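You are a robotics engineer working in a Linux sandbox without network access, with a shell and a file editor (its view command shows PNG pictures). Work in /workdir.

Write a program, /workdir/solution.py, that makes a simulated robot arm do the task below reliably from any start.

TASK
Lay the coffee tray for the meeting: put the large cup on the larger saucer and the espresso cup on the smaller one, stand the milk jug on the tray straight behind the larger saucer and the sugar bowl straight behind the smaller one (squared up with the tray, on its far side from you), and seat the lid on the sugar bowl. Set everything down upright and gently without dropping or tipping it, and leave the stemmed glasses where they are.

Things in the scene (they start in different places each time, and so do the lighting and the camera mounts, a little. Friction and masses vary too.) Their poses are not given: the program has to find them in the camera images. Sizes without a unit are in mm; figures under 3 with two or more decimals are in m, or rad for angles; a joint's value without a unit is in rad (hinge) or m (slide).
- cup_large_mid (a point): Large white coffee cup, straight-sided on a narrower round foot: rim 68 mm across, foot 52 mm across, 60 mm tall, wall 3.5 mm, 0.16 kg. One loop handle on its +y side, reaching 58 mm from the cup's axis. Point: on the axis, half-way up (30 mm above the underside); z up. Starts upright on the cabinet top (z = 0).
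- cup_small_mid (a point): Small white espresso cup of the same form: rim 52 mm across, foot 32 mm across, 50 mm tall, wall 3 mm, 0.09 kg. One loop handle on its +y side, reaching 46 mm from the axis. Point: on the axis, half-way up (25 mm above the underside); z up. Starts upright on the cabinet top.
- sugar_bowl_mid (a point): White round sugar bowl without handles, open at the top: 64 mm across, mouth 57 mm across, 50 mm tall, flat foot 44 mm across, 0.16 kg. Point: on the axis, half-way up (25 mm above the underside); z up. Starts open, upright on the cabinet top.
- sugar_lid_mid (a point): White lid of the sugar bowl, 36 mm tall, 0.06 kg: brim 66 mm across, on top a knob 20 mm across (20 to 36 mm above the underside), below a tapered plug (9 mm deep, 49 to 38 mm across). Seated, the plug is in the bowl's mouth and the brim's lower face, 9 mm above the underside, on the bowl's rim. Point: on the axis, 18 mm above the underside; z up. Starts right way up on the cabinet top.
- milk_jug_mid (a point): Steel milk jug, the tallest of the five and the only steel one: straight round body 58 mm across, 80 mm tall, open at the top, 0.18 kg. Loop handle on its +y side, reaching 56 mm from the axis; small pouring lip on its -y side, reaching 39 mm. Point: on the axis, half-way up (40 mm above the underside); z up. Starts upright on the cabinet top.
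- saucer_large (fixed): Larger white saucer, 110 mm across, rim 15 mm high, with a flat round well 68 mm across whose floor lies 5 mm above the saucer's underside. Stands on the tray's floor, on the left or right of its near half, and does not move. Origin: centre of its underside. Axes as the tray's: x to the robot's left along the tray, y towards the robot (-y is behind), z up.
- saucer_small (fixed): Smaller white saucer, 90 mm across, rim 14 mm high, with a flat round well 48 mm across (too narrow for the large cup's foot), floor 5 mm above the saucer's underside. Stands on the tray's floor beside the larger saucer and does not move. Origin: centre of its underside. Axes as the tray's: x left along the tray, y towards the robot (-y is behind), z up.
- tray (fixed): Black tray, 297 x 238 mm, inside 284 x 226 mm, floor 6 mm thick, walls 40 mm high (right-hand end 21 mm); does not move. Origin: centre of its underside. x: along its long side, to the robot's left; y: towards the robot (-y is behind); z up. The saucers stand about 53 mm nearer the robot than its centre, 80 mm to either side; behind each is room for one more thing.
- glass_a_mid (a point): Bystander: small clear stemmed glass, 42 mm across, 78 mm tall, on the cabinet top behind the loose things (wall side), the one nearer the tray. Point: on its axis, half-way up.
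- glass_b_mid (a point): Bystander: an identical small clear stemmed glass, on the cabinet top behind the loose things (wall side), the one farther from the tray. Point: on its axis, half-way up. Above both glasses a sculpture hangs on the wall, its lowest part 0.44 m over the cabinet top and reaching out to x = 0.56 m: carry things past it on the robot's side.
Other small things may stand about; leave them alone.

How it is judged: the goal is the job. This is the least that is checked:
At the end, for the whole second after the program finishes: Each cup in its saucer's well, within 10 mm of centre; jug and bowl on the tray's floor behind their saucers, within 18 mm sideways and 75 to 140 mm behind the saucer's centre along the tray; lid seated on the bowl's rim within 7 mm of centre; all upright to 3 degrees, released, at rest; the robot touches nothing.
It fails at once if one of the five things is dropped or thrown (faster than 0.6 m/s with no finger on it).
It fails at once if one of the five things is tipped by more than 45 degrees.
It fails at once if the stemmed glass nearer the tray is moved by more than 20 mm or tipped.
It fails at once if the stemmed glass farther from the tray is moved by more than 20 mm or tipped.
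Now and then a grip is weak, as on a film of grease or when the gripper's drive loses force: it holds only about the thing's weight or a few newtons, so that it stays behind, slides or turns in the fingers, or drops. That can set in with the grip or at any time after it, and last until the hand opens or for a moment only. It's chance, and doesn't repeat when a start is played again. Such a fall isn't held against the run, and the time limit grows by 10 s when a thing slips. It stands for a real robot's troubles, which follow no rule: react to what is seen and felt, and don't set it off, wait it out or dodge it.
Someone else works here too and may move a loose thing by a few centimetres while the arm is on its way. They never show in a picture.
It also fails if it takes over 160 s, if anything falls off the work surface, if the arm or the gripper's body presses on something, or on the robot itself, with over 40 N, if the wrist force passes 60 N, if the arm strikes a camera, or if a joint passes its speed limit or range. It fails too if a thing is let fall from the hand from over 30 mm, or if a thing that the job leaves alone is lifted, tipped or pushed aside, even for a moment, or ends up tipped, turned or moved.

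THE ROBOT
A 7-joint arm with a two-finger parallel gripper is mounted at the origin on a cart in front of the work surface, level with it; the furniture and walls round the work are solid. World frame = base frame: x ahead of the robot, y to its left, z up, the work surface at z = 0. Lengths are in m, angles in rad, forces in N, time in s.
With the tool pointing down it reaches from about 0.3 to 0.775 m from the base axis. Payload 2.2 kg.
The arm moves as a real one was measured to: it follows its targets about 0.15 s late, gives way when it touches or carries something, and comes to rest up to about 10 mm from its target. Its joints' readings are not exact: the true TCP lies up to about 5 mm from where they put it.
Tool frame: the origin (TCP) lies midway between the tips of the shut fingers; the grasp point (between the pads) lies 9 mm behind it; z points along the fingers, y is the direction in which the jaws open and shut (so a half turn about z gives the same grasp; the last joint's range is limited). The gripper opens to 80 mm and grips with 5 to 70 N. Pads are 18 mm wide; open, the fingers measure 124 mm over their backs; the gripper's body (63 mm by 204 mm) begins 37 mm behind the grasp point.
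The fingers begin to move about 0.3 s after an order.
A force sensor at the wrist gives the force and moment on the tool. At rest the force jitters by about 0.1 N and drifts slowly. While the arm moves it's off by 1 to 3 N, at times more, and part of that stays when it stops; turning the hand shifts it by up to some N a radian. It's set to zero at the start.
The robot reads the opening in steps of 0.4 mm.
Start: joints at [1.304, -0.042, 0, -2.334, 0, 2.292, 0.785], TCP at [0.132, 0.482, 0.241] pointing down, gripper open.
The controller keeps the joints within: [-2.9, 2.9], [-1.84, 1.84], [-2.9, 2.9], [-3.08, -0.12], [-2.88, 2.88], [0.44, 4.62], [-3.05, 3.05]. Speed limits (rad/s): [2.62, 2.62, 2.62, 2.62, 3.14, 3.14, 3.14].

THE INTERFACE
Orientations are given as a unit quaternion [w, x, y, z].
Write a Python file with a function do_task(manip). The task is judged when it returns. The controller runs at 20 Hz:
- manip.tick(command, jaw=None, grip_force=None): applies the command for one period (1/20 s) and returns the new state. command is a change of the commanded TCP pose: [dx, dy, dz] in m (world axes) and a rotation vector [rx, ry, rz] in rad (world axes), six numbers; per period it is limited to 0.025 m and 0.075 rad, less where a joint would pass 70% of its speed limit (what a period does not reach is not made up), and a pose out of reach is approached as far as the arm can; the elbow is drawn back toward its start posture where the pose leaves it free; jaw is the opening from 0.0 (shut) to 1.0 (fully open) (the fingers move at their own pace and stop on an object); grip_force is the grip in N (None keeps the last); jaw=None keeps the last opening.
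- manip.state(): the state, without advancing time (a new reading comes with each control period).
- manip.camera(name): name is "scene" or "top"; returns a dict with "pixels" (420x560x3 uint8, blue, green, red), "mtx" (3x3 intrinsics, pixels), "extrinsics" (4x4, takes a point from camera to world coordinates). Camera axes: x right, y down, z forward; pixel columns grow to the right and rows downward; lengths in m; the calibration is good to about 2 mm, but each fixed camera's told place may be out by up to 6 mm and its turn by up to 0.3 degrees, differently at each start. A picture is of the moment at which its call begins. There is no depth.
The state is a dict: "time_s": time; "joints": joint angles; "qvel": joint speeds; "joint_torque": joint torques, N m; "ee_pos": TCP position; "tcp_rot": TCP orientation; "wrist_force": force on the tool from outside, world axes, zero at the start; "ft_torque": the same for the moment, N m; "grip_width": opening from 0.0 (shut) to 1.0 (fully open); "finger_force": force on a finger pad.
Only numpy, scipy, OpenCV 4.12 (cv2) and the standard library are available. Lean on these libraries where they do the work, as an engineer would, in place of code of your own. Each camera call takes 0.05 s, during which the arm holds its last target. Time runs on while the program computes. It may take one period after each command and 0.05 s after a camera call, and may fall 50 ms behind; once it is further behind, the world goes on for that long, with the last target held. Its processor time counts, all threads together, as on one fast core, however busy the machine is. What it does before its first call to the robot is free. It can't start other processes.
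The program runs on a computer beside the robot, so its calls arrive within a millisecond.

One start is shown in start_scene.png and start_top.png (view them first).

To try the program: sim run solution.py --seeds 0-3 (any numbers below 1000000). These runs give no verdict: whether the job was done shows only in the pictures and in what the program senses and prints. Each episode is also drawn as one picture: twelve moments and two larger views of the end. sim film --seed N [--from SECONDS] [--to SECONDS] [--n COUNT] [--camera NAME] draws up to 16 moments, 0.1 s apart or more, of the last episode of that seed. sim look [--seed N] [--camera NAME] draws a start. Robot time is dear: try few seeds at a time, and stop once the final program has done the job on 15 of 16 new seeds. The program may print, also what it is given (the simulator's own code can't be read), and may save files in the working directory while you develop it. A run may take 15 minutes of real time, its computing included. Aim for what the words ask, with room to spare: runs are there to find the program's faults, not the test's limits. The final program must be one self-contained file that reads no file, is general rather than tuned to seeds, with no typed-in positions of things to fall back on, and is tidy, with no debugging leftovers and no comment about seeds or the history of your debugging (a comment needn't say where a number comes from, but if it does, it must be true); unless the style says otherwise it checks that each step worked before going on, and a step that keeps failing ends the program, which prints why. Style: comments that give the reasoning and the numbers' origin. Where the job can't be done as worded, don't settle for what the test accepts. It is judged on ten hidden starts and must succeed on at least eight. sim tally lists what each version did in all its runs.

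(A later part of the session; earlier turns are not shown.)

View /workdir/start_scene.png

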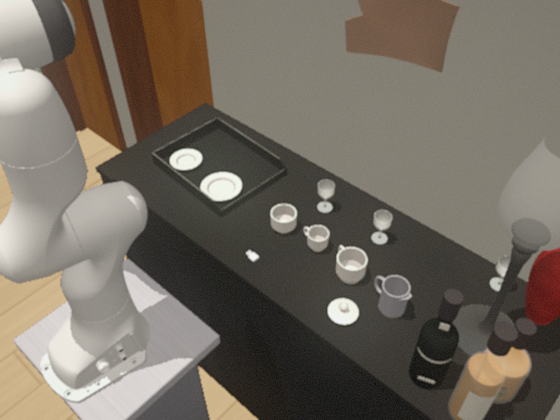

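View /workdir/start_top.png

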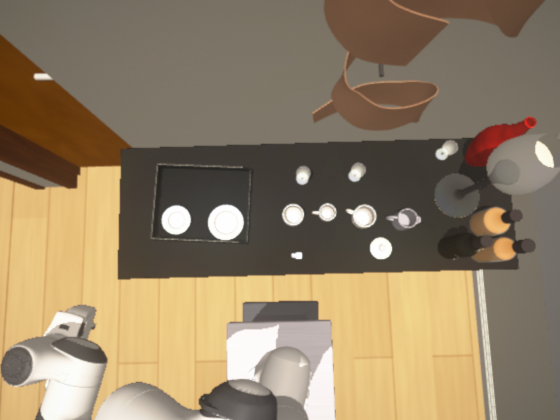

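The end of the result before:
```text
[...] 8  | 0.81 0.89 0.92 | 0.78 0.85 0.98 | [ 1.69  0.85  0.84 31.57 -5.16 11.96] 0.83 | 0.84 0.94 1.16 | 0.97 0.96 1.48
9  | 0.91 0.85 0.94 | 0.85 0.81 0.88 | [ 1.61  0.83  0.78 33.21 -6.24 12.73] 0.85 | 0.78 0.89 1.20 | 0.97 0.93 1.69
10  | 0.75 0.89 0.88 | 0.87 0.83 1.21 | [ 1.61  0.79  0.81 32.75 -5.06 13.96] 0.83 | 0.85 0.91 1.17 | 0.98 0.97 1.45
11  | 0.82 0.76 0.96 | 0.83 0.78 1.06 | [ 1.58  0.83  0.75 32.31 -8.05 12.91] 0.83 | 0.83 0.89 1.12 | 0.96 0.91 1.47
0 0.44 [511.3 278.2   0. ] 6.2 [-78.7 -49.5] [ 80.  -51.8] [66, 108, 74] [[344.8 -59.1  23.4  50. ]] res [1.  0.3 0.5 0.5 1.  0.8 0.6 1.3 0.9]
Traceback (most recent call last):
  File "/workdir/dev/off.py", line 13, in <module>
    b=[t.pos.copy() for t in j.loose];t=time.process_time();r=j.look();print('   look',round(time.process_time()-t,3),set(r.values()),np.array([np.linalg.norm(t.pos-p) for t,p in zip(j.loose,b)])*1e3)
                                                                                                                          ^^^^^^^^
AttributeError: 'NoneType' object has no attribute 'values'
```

```bash
cd /workdir; md5sum solution.py; for r in 300-303 304-307; do sim run solution.py --seeds $r; done | grep -vE "set down|drawn|printed"
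```

```text
32acd048ce93b9a6d1db03abeb30f80a  solution.py
seed 300: ran (95.39 s, 0.19 s of it while the program computed)
  peaks (forces smoothed over 0.04 s; joint_speed as a share of its limit): {'wrist_N': 8.37, 'joint_speed': 0.31}; upsets: ['cup_large was moved 15 mm at 9.0 s']
      10.4 s  the large cup is 16 mm from where it was
      94.0 s  the tray is laid; off centre: large cup 2.0 mm, espresso cup 1.3 mm, jug 0.6 mm, bowl 0.5 mm, lid 1.1 mm
seed 301: ran (98.46 s, 0.21 s of it while the program computed)
  peaks (forces smoothed over 0.04 s; joint_speed as a share of its limit): {'wrist_N': 9.04, 'joint_speed': 0.35}; upsets: ['cup_large was moved 23 mm at 5.1 s']
      10.4 s  the large cup is 23 mm from where it was
      48.2 s  espresso cup: the grip gave; gripping afresh
      97.1 s  the tray is laid; off centre: large cup 0.6 mm, espresso cup 0.9 mm, jug 1.1 mm, bowl 0.7 mm, lid 1.0 mm
seed 302: ran (95.62 s, 0.17 s of it while the program computed)
  peaks (forces smoothed over 0.04 s; joint_speed as a share of its limit): {'wrist_N': 7.91, 'joint_speed': 0.3}; upsets: ['cup_large was moved 35 mm at 8.5 s']
      10.8 s  the large cup is 34 mm from where it was
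      94.2 s  the tray is laid; off centre: large cup 1.7 mm, espresso cup 1.0 mm, jug 2.1 mm, bowl 0.4 mm, lid 0.6 mm
seed 303: ran (93.08 s, 0.23 s of it while the program computed)
  peaks (forces smoothed over 0.04 s; joint_speed as a share of its limit): {'wrist_N': 8.86, 'joint_speed': 0.29}
      91.7 s  the tray is laid; off centre: large cup 1.9 mm, espresso cup 3.4 mm, jug 1.3 mm, bowl 1.1 mm, lid 1.6 mm
4 run
seed 304: ran (94.27 s, 0.22 s of it while the program computed)
  peaks (forces smoothed over 0.04 s; joint_speed as a share of its limit): {'wrist_N': 7.64, 'joint_speed': 0.31}
      92.9 s  the tray is laid; off centre: large cup 2.4 mm, espresso cup 1.8 mm, jug 0.9 mm, bowl 0.4 mm, lid 0.9 mm
seed 305: ran (115.92 s, 0.22 s of it while the program computed)
  peaks (forces smoothed over 0.04 s; joint_speed as a share of its limit): {'wrist_N': 6.76, 'joint_speed': 0.3}; upsets: ['cup_large was moved 32 mm at 8.4 s']
      10.8 s  the large cup is 32 mm from where it was
      65.0 s  espresso cup: the grip gave; gripping afresh
      70.4 s  espresso cup: the grip gave; gripping afresh
      92.9 s  lid: the grip gave; gripping afresh
      92.9 s  the lid is 9 mm from where it was
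      92.9 s  lid: it is no longer where it was
     114.5 s  the tray is laid; off centre: large cup 2.2 mm, espresso cup 1.9 mm, jug 0.5 mm, bowl 1.0 mm, lid 1.4 mm
seed 306: ran (98.36 s, 0.21 s of it while the program computed)
  peaks (forces smoothed over 0.04 s; joint_speed as a share of its limit): {'wrist_N': 9.98, 'joint_speed': 0.31}; upsets: ['cup_large was moved 31 mm at 9.1 s']
      10.8 s  the large cup is 30 mm from where it was
      65.3 s  bowl: the grip gave; gripping afresh
      97.0 s  the tray is laid; off centre: large cup 2.2 mm, espresso cup 2.5 mm, jug 0.5 mm, bowl 0.7 mm, lid 0.5 mm
seed 307: ran (101.17 s, 0.22 s of it while the program computed)
  peaks (forces smoothed over 0.04 s; joint_speed as a share of its limit): {'wrist_N': 8.19, 'joint_speed': 0.33}
      51.9 s  espresso cup: the grip gave; gripping afresh
      99.8 s  the tray is laid; off centre: large cup 1.1 mm, espresso cup 1.4 mm, jug 0.4 mm, bowl 0.6 mm, lid 0.4 mm
4 run
```

```bash
cd /workdir; md5sum solution.py; for r in 308-311 312-315; do sim run solution.py --seeds $r; done | grep -vE "set down|drawn|printed"
```

```text
32acd048ce93b9a6d1db03abeb30f80a  solution.py
seed 308: ran (100.73 s, 0.18 s of it while the program computed)
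  peaks (forces smoothed over 0.04 s; joint_speed as a share of its limit): {'wrist_N': 8.38, 'joint_speed': 0.3}; upsets: ['cup_large was moved 21 mm at 8.4 s']
      10.4 s  the large cup is 21 mm from where it was
      36.6 s  jug: the grip gave or it touched something; going on
      69.4 s  espresso cup: the grip gave; gripping afresh
      99.3 s  the tray is laid; off centre: large cup 2.8 mm, espresso cup 1.5 mm, jug 1.3 mm, bowl 0.6 mm, lid 2.0 mm
seed 309: ran (98.44 s, 0.24 s of it while the program computed)
  peaks (forces smoothed over 0.04 s; joint_speed as a share of its limit): {'wrist_N': 10.23, 'joint_speed': 0.4}
      49.8 s  espresso cup: the grip gave; gripping afresh
      97.0 s  the tray is laid; off centre: large cup 0.8 mm, espresso cup 1.4 mm, jug 0.5 mm, bowl 0.2 mm, lid 0.5 mm
seed 310: ran (99.02 s, 0.23 s of it while the program computed)
  peaks (forces smoothed over 0.04 s; joint_speed as a share of its limit): {'wrist_N': 8.04, 'joint_speed': 0.39}
      97.6 s  the tray is laid; off centre: large cup 0.3 mm, espresso cup 1.9 mm, jug 1.4 mm, bowl 1.0 mm, lid 2.3 mm
seed 311: ran (96.71 s, 0.21 s of it while the program computed)
  peaks (forces smoothed over 0.04 s; joint_speed as a share of its limit): {'wrist_N': 8.94, 'joint_speed': 0.42}
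      95.3 s  the tray is laid; off centre: large cup 1.9 mm, espresso cup 2.1 mm, jug 0.4 mm, bowl 0.3 mm, lid 1.0 mm
4 run
seed 312: ran (103.68 s, 0.28 s of it while the program computed)
  peaks (forces smoothed over 0.04 s; joint_speed as a share of its limit): {'wrist_N': 8.68, 'joint_speed': 0.41}; upsets: ['cup_large was moved 31 mm at 8.6 s']
      10.8 s  the large cup is 31 mm from where it was
      33.4 s  espresso cup: the grip gave; gripping afresh
      37.2 s  espresso cup: the grip gave; gripping afresh
     102.2 s  the tray is laid; off centre: large cup 3.5 mm, espresso cup 3.6 mm, jug 0.6 mm, bowl 1.7 mm, lid 2.3 mm
seed 313: ran (103.08 s, 0.18 s of it while the program computed)
  peaks (forces smoothed over 0.04 s; joint_speed as a share of its limit): {'wrist_N': 8.34, 'joint_speed': 0.35}; upsets: ['cup_large was moved 16 mm at 9.1 s']
      10.7 s  the large cup is 16 mm from where it was
      20.1 s  espresso cup: the grip gave; gripping afresh
      87.4 s  lid: the grip gave; gripping afresh
     101.7 s  the tray is laid; off centre: large cup 2.4 mm, espresso cup 3.5 mm, jug 0.8 mm, bowl 0.7 mm, lid 1.8 mm
seed 314: ran (110.29 s, 0.19 s of it while the program computed)
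  peaks (forces smoothed over 0.04 s; joint_speed as a share of its limit): {'wrist_N': 6.34, 'joint_speed': 0.43}; upsets: ['cup_large was moved 18 mm at 9.0 s']
      10.8 s  the large cup is 18 mm from where it was
      20.0 s  bowl: it slipped out of the fingers
     108.9 s  the tray is laid; off centre: large cup 3.1 mm, espresso cup 2.5 mm, jug 0.7 mm, bowl 0.4 mm, lid 1.3 mm
seed 315: ran (100.72 s, 0.23 s of it while the program computed)
  peaks (forces smoothed over 0.04 s; joint_speed as a share of its limit): {'wrist_N': 6.66, 'joint_speed': 0.41}
      71.6 s  large cup: the grip gave or it touched something; going on
      99.3 s  the tray is laid; off centre: large cup 0.9 mm, espresso cup 0.4 mm, jug 1.2 mm, bowl 0.9 mm, lid 0.1 mm
4 run
```

```bash
cd /workdir; cat dev/ends.py; python3 dev/ends.py 300 301 302 303 304 305 306 307; cp pics/B.png pics/B1.png; python3 dev/ends.py 308 309 310 311 312 313 314 315; cp pics/B.png pics/B2.png; sim tally | tail -40
```

View /workdir/pics/B1.png

View /workdir/pics/B2.png

```text
import cv2,sys,glob,numpy as np
o=[]
for n in sys.argv[1:]:
    f=max(glob.glob(f'/workdir/pics/film_*_{n}.png'),key=lambda s:int(s.split('_')[1]));a=cv2.imread(f)
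    o.append(cv2.resize(np.vstack([a[810:970,120:440],a[760:970,720:1040]]),None,fx=1.5,fy=1.5,interpolation=cv2.INTER_CUBIC));cv2.putText(o[-1],n,(5,20),0,.7,(0,255,255),2)
cv2.imwrite('/workdir/pics/B.png',np.vstack([np.hstack(o[i:i+4]) for i in range(0,len(o),4)]))
versions 1-3: 15 runs
version 4, dev/rec.py: 2 runs, on seeds 0-1; peak wrist force 10 N, highest fall 0 mm, largest shift of a thing to be left alone 0 mm
version 5, dev/exp3.py: 1 runs, on seeds 3; peak wrist force 9 N, highest fall 0 mm, largest shift of a thing to be left alone 0 mm
version 6, dev/exp3.py: 1 runs, on seeds 3; peak wrist force 2 N, highest fall 0 mm, largest shift of a thing to be left alone 0 mm
version 7, dev/rec.py: 1 runs, on seeds 3; peak wrist force 1 N, highest fall 0 mm, largest shift of a thing to be left alone 0 mm
version 8, dev/rec.py: 4 runs, on seeds 2-5; peak wrist force 10 N, highest fall 0 mm, largest shift of a thing to be left alone 0 mm
version 9, dev/rec.py: 6 runs, on seeds 6-11; peak wrist force 10 N, highest fall 0 mm, largest shift of a thing to be left alone 0 mm
version 10, dev/inj.py: 3 runs, on seeds 6,8-9; peak wrist force 11 N, highest fall 7 mm, largest shift of a thing to be left alone 0 mm
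version 11, dev/inj.py: 3 runs, on seeds 3,6,8; peak wrist force 10 N, highest fall 16 mm, largest shift of a thing to be left alone 0 mm
version 12, solution.py: 8 runs, on seeds 100-107; peak wrist force 10 N, highest fall 0 mm, largest shift of a thing to be left alone 0 mm
version 13, solution.py: 8 runs, on seeds 200-207; peak wrist force 9 N, highest fall 0 mm, largest shift of a thing to be left alone 0 mm
version 14, dev/rec.py: 1 runs, on seeds 205; peak wrist force 9 N, highest fall 0 mm, largest shift of a thing to be left alone 0 mm
version 15, solution.py as it stands: 16 runs, on seeds 300-315; peak wrist force 10 N, highest fall 0 mm, largest shift of a thing to be left alone 0 mm
```

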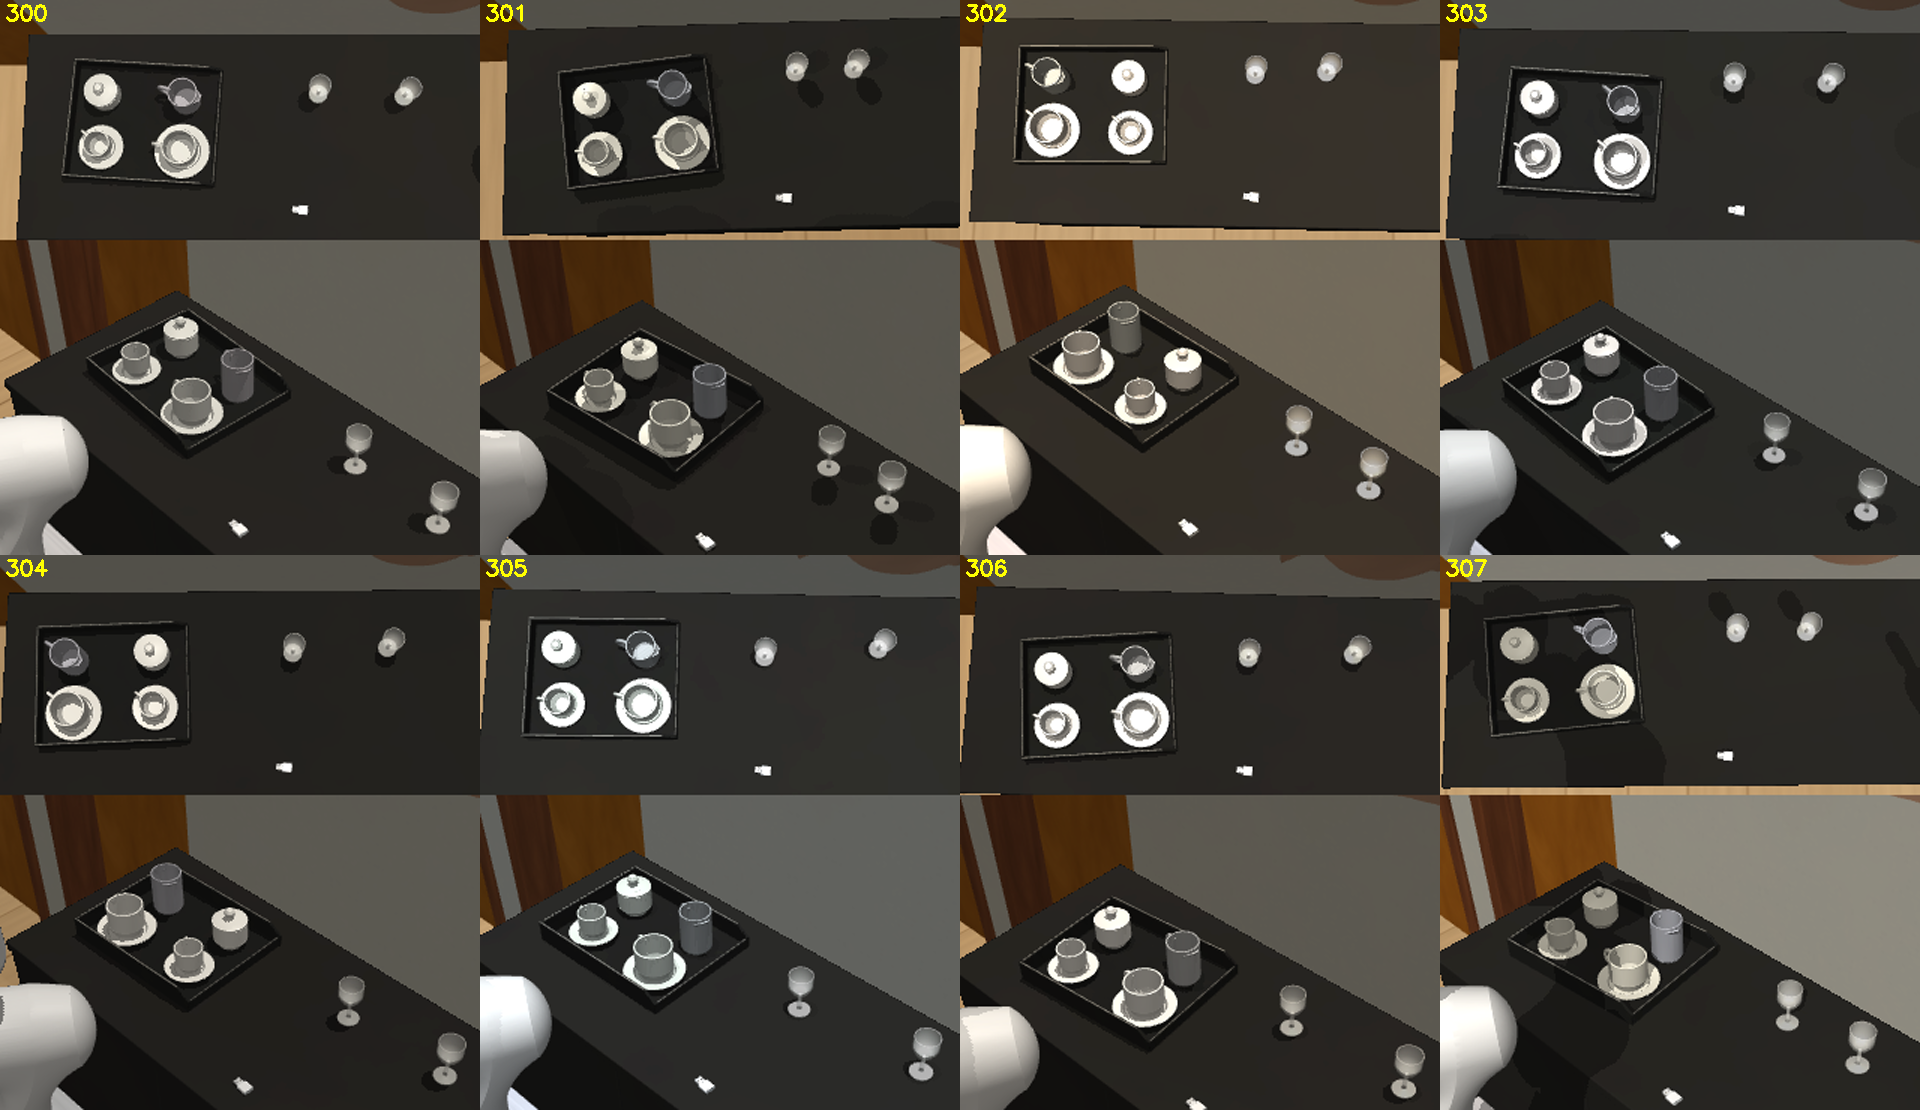

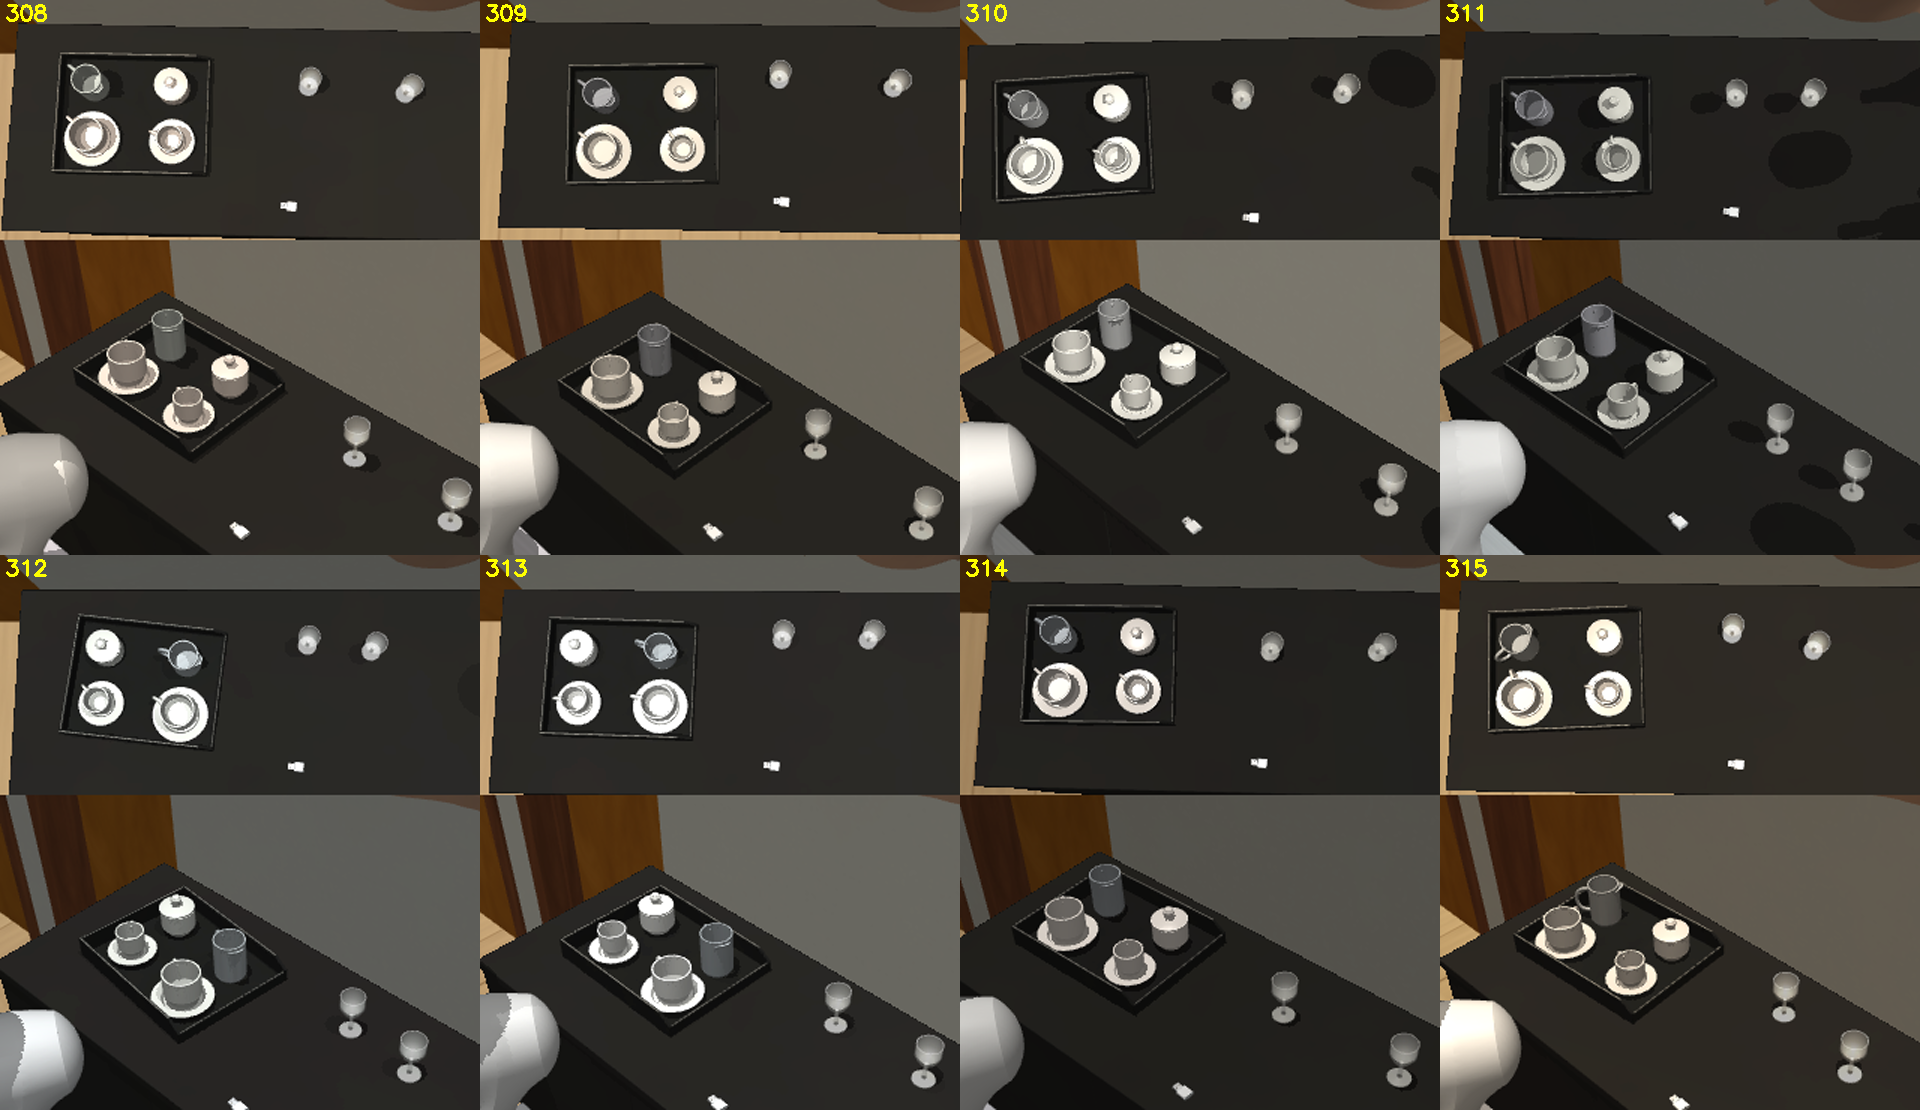

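```bash
cd /workdir; sim film --seed 314 --from 17.5 --to 22 --n 12 --camera scene; grep -n "gave or it touched\|slipped out" -B14 -A4 solution.py | head -90; grep -niE "seed|dbg|debug|open\(" solution.py; wc -l solution.py
```

```text
picture: /workdir/pics/part_4_314.png
1094-        self.open_hand(thing)
1095-        return True
1096-
1097-    def give_up_hold(self):
1098-        """The fingers have closed on nothing, or on much less than the thing's width."""
1099-        arm, hold, thing = self.arm, self.hold, self.hold.thing
1100-        arm.wait_for_fingers(arm.tick)
1101-        hold.track(arm.pose())
1102-        floor = self.support(thing, thing.pos)
1103-        if arm.width > 2 * MM:
1104-            # They have caught its rim or handle: see that it stands, and barely open.
1105-            arm.feel_down(arm.pos[2] - 10 * MM, floor - hold.offset[2], push=thing.weight + 1.0)
1106-            arm.set_jaws(arm.width + 10 * MM)
1107-        thing.pos[2], thing.lost = floor, True
1108:        raise Retry("it slipped out of the fingers")
1109-
1110-    def recover(self):
1111-        """After an interrupted carry.  Returns only with the thing in the hand."""
1112-        arm, hold, thing = self.arm, self.hold, self.hold.thing
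1113-        arm.wait_for_fingers(lambda: arm.step(arm.ref))
1114-        if arm.width < hold.width / 2:
1115-            self.give_up_hold()
1116-        hold.slid += max(self.slide(), 3 * MM)
1117-        floor = self.support(thing, thing.pos)
1118-        # A grip that has given once is not to be trusted: if there is a free surface
1119-        # below, grip afresh.  If not, the thing has to go on, higher by its slide.
1120-        if self.free_below() and self.set_down(floor):
1121-            self.say(f"{thing.name}: the grip gave; gripping afresh")
1122-            self.confirm(thing)
1123-            self.close_on(thing, floor - hold.offset[2])
1124-        else:
1125:            self.say(f"{thing.name}: the grip gave or it touched something; going on")
1126-            hold.width = arm.width
1127-            self.note_sight()
1128-
1129-    def bowl_still_there(self):
1221 solution.py
```

View /workdir/pics/part_4_314.png

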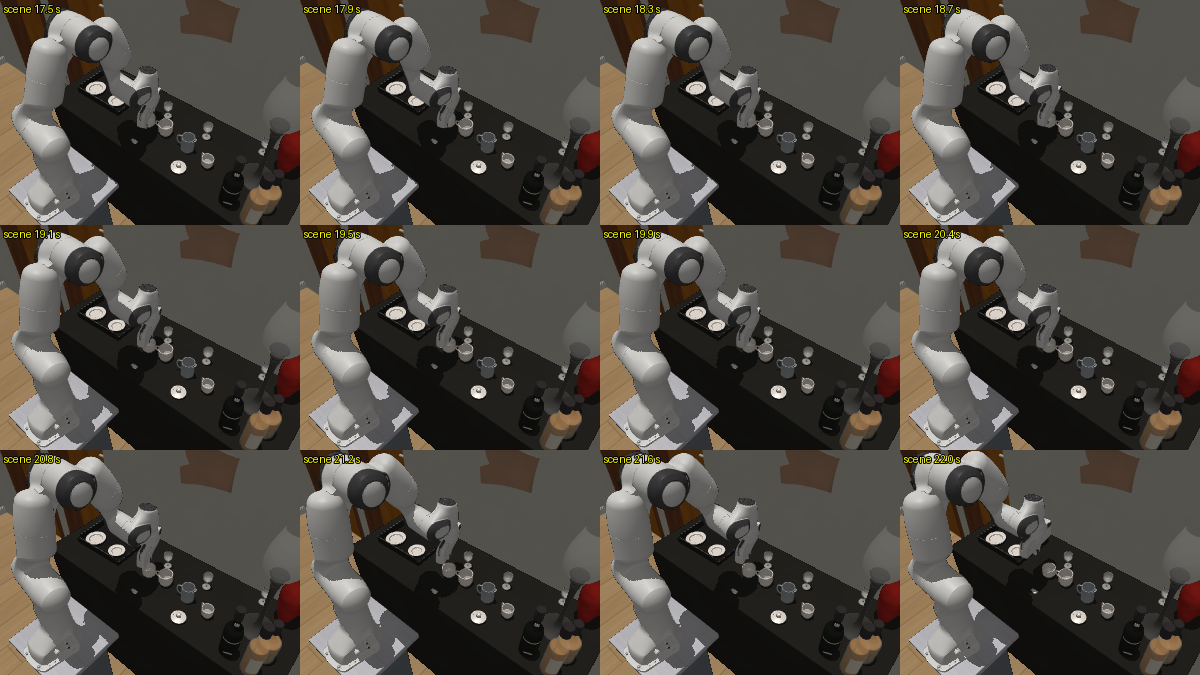

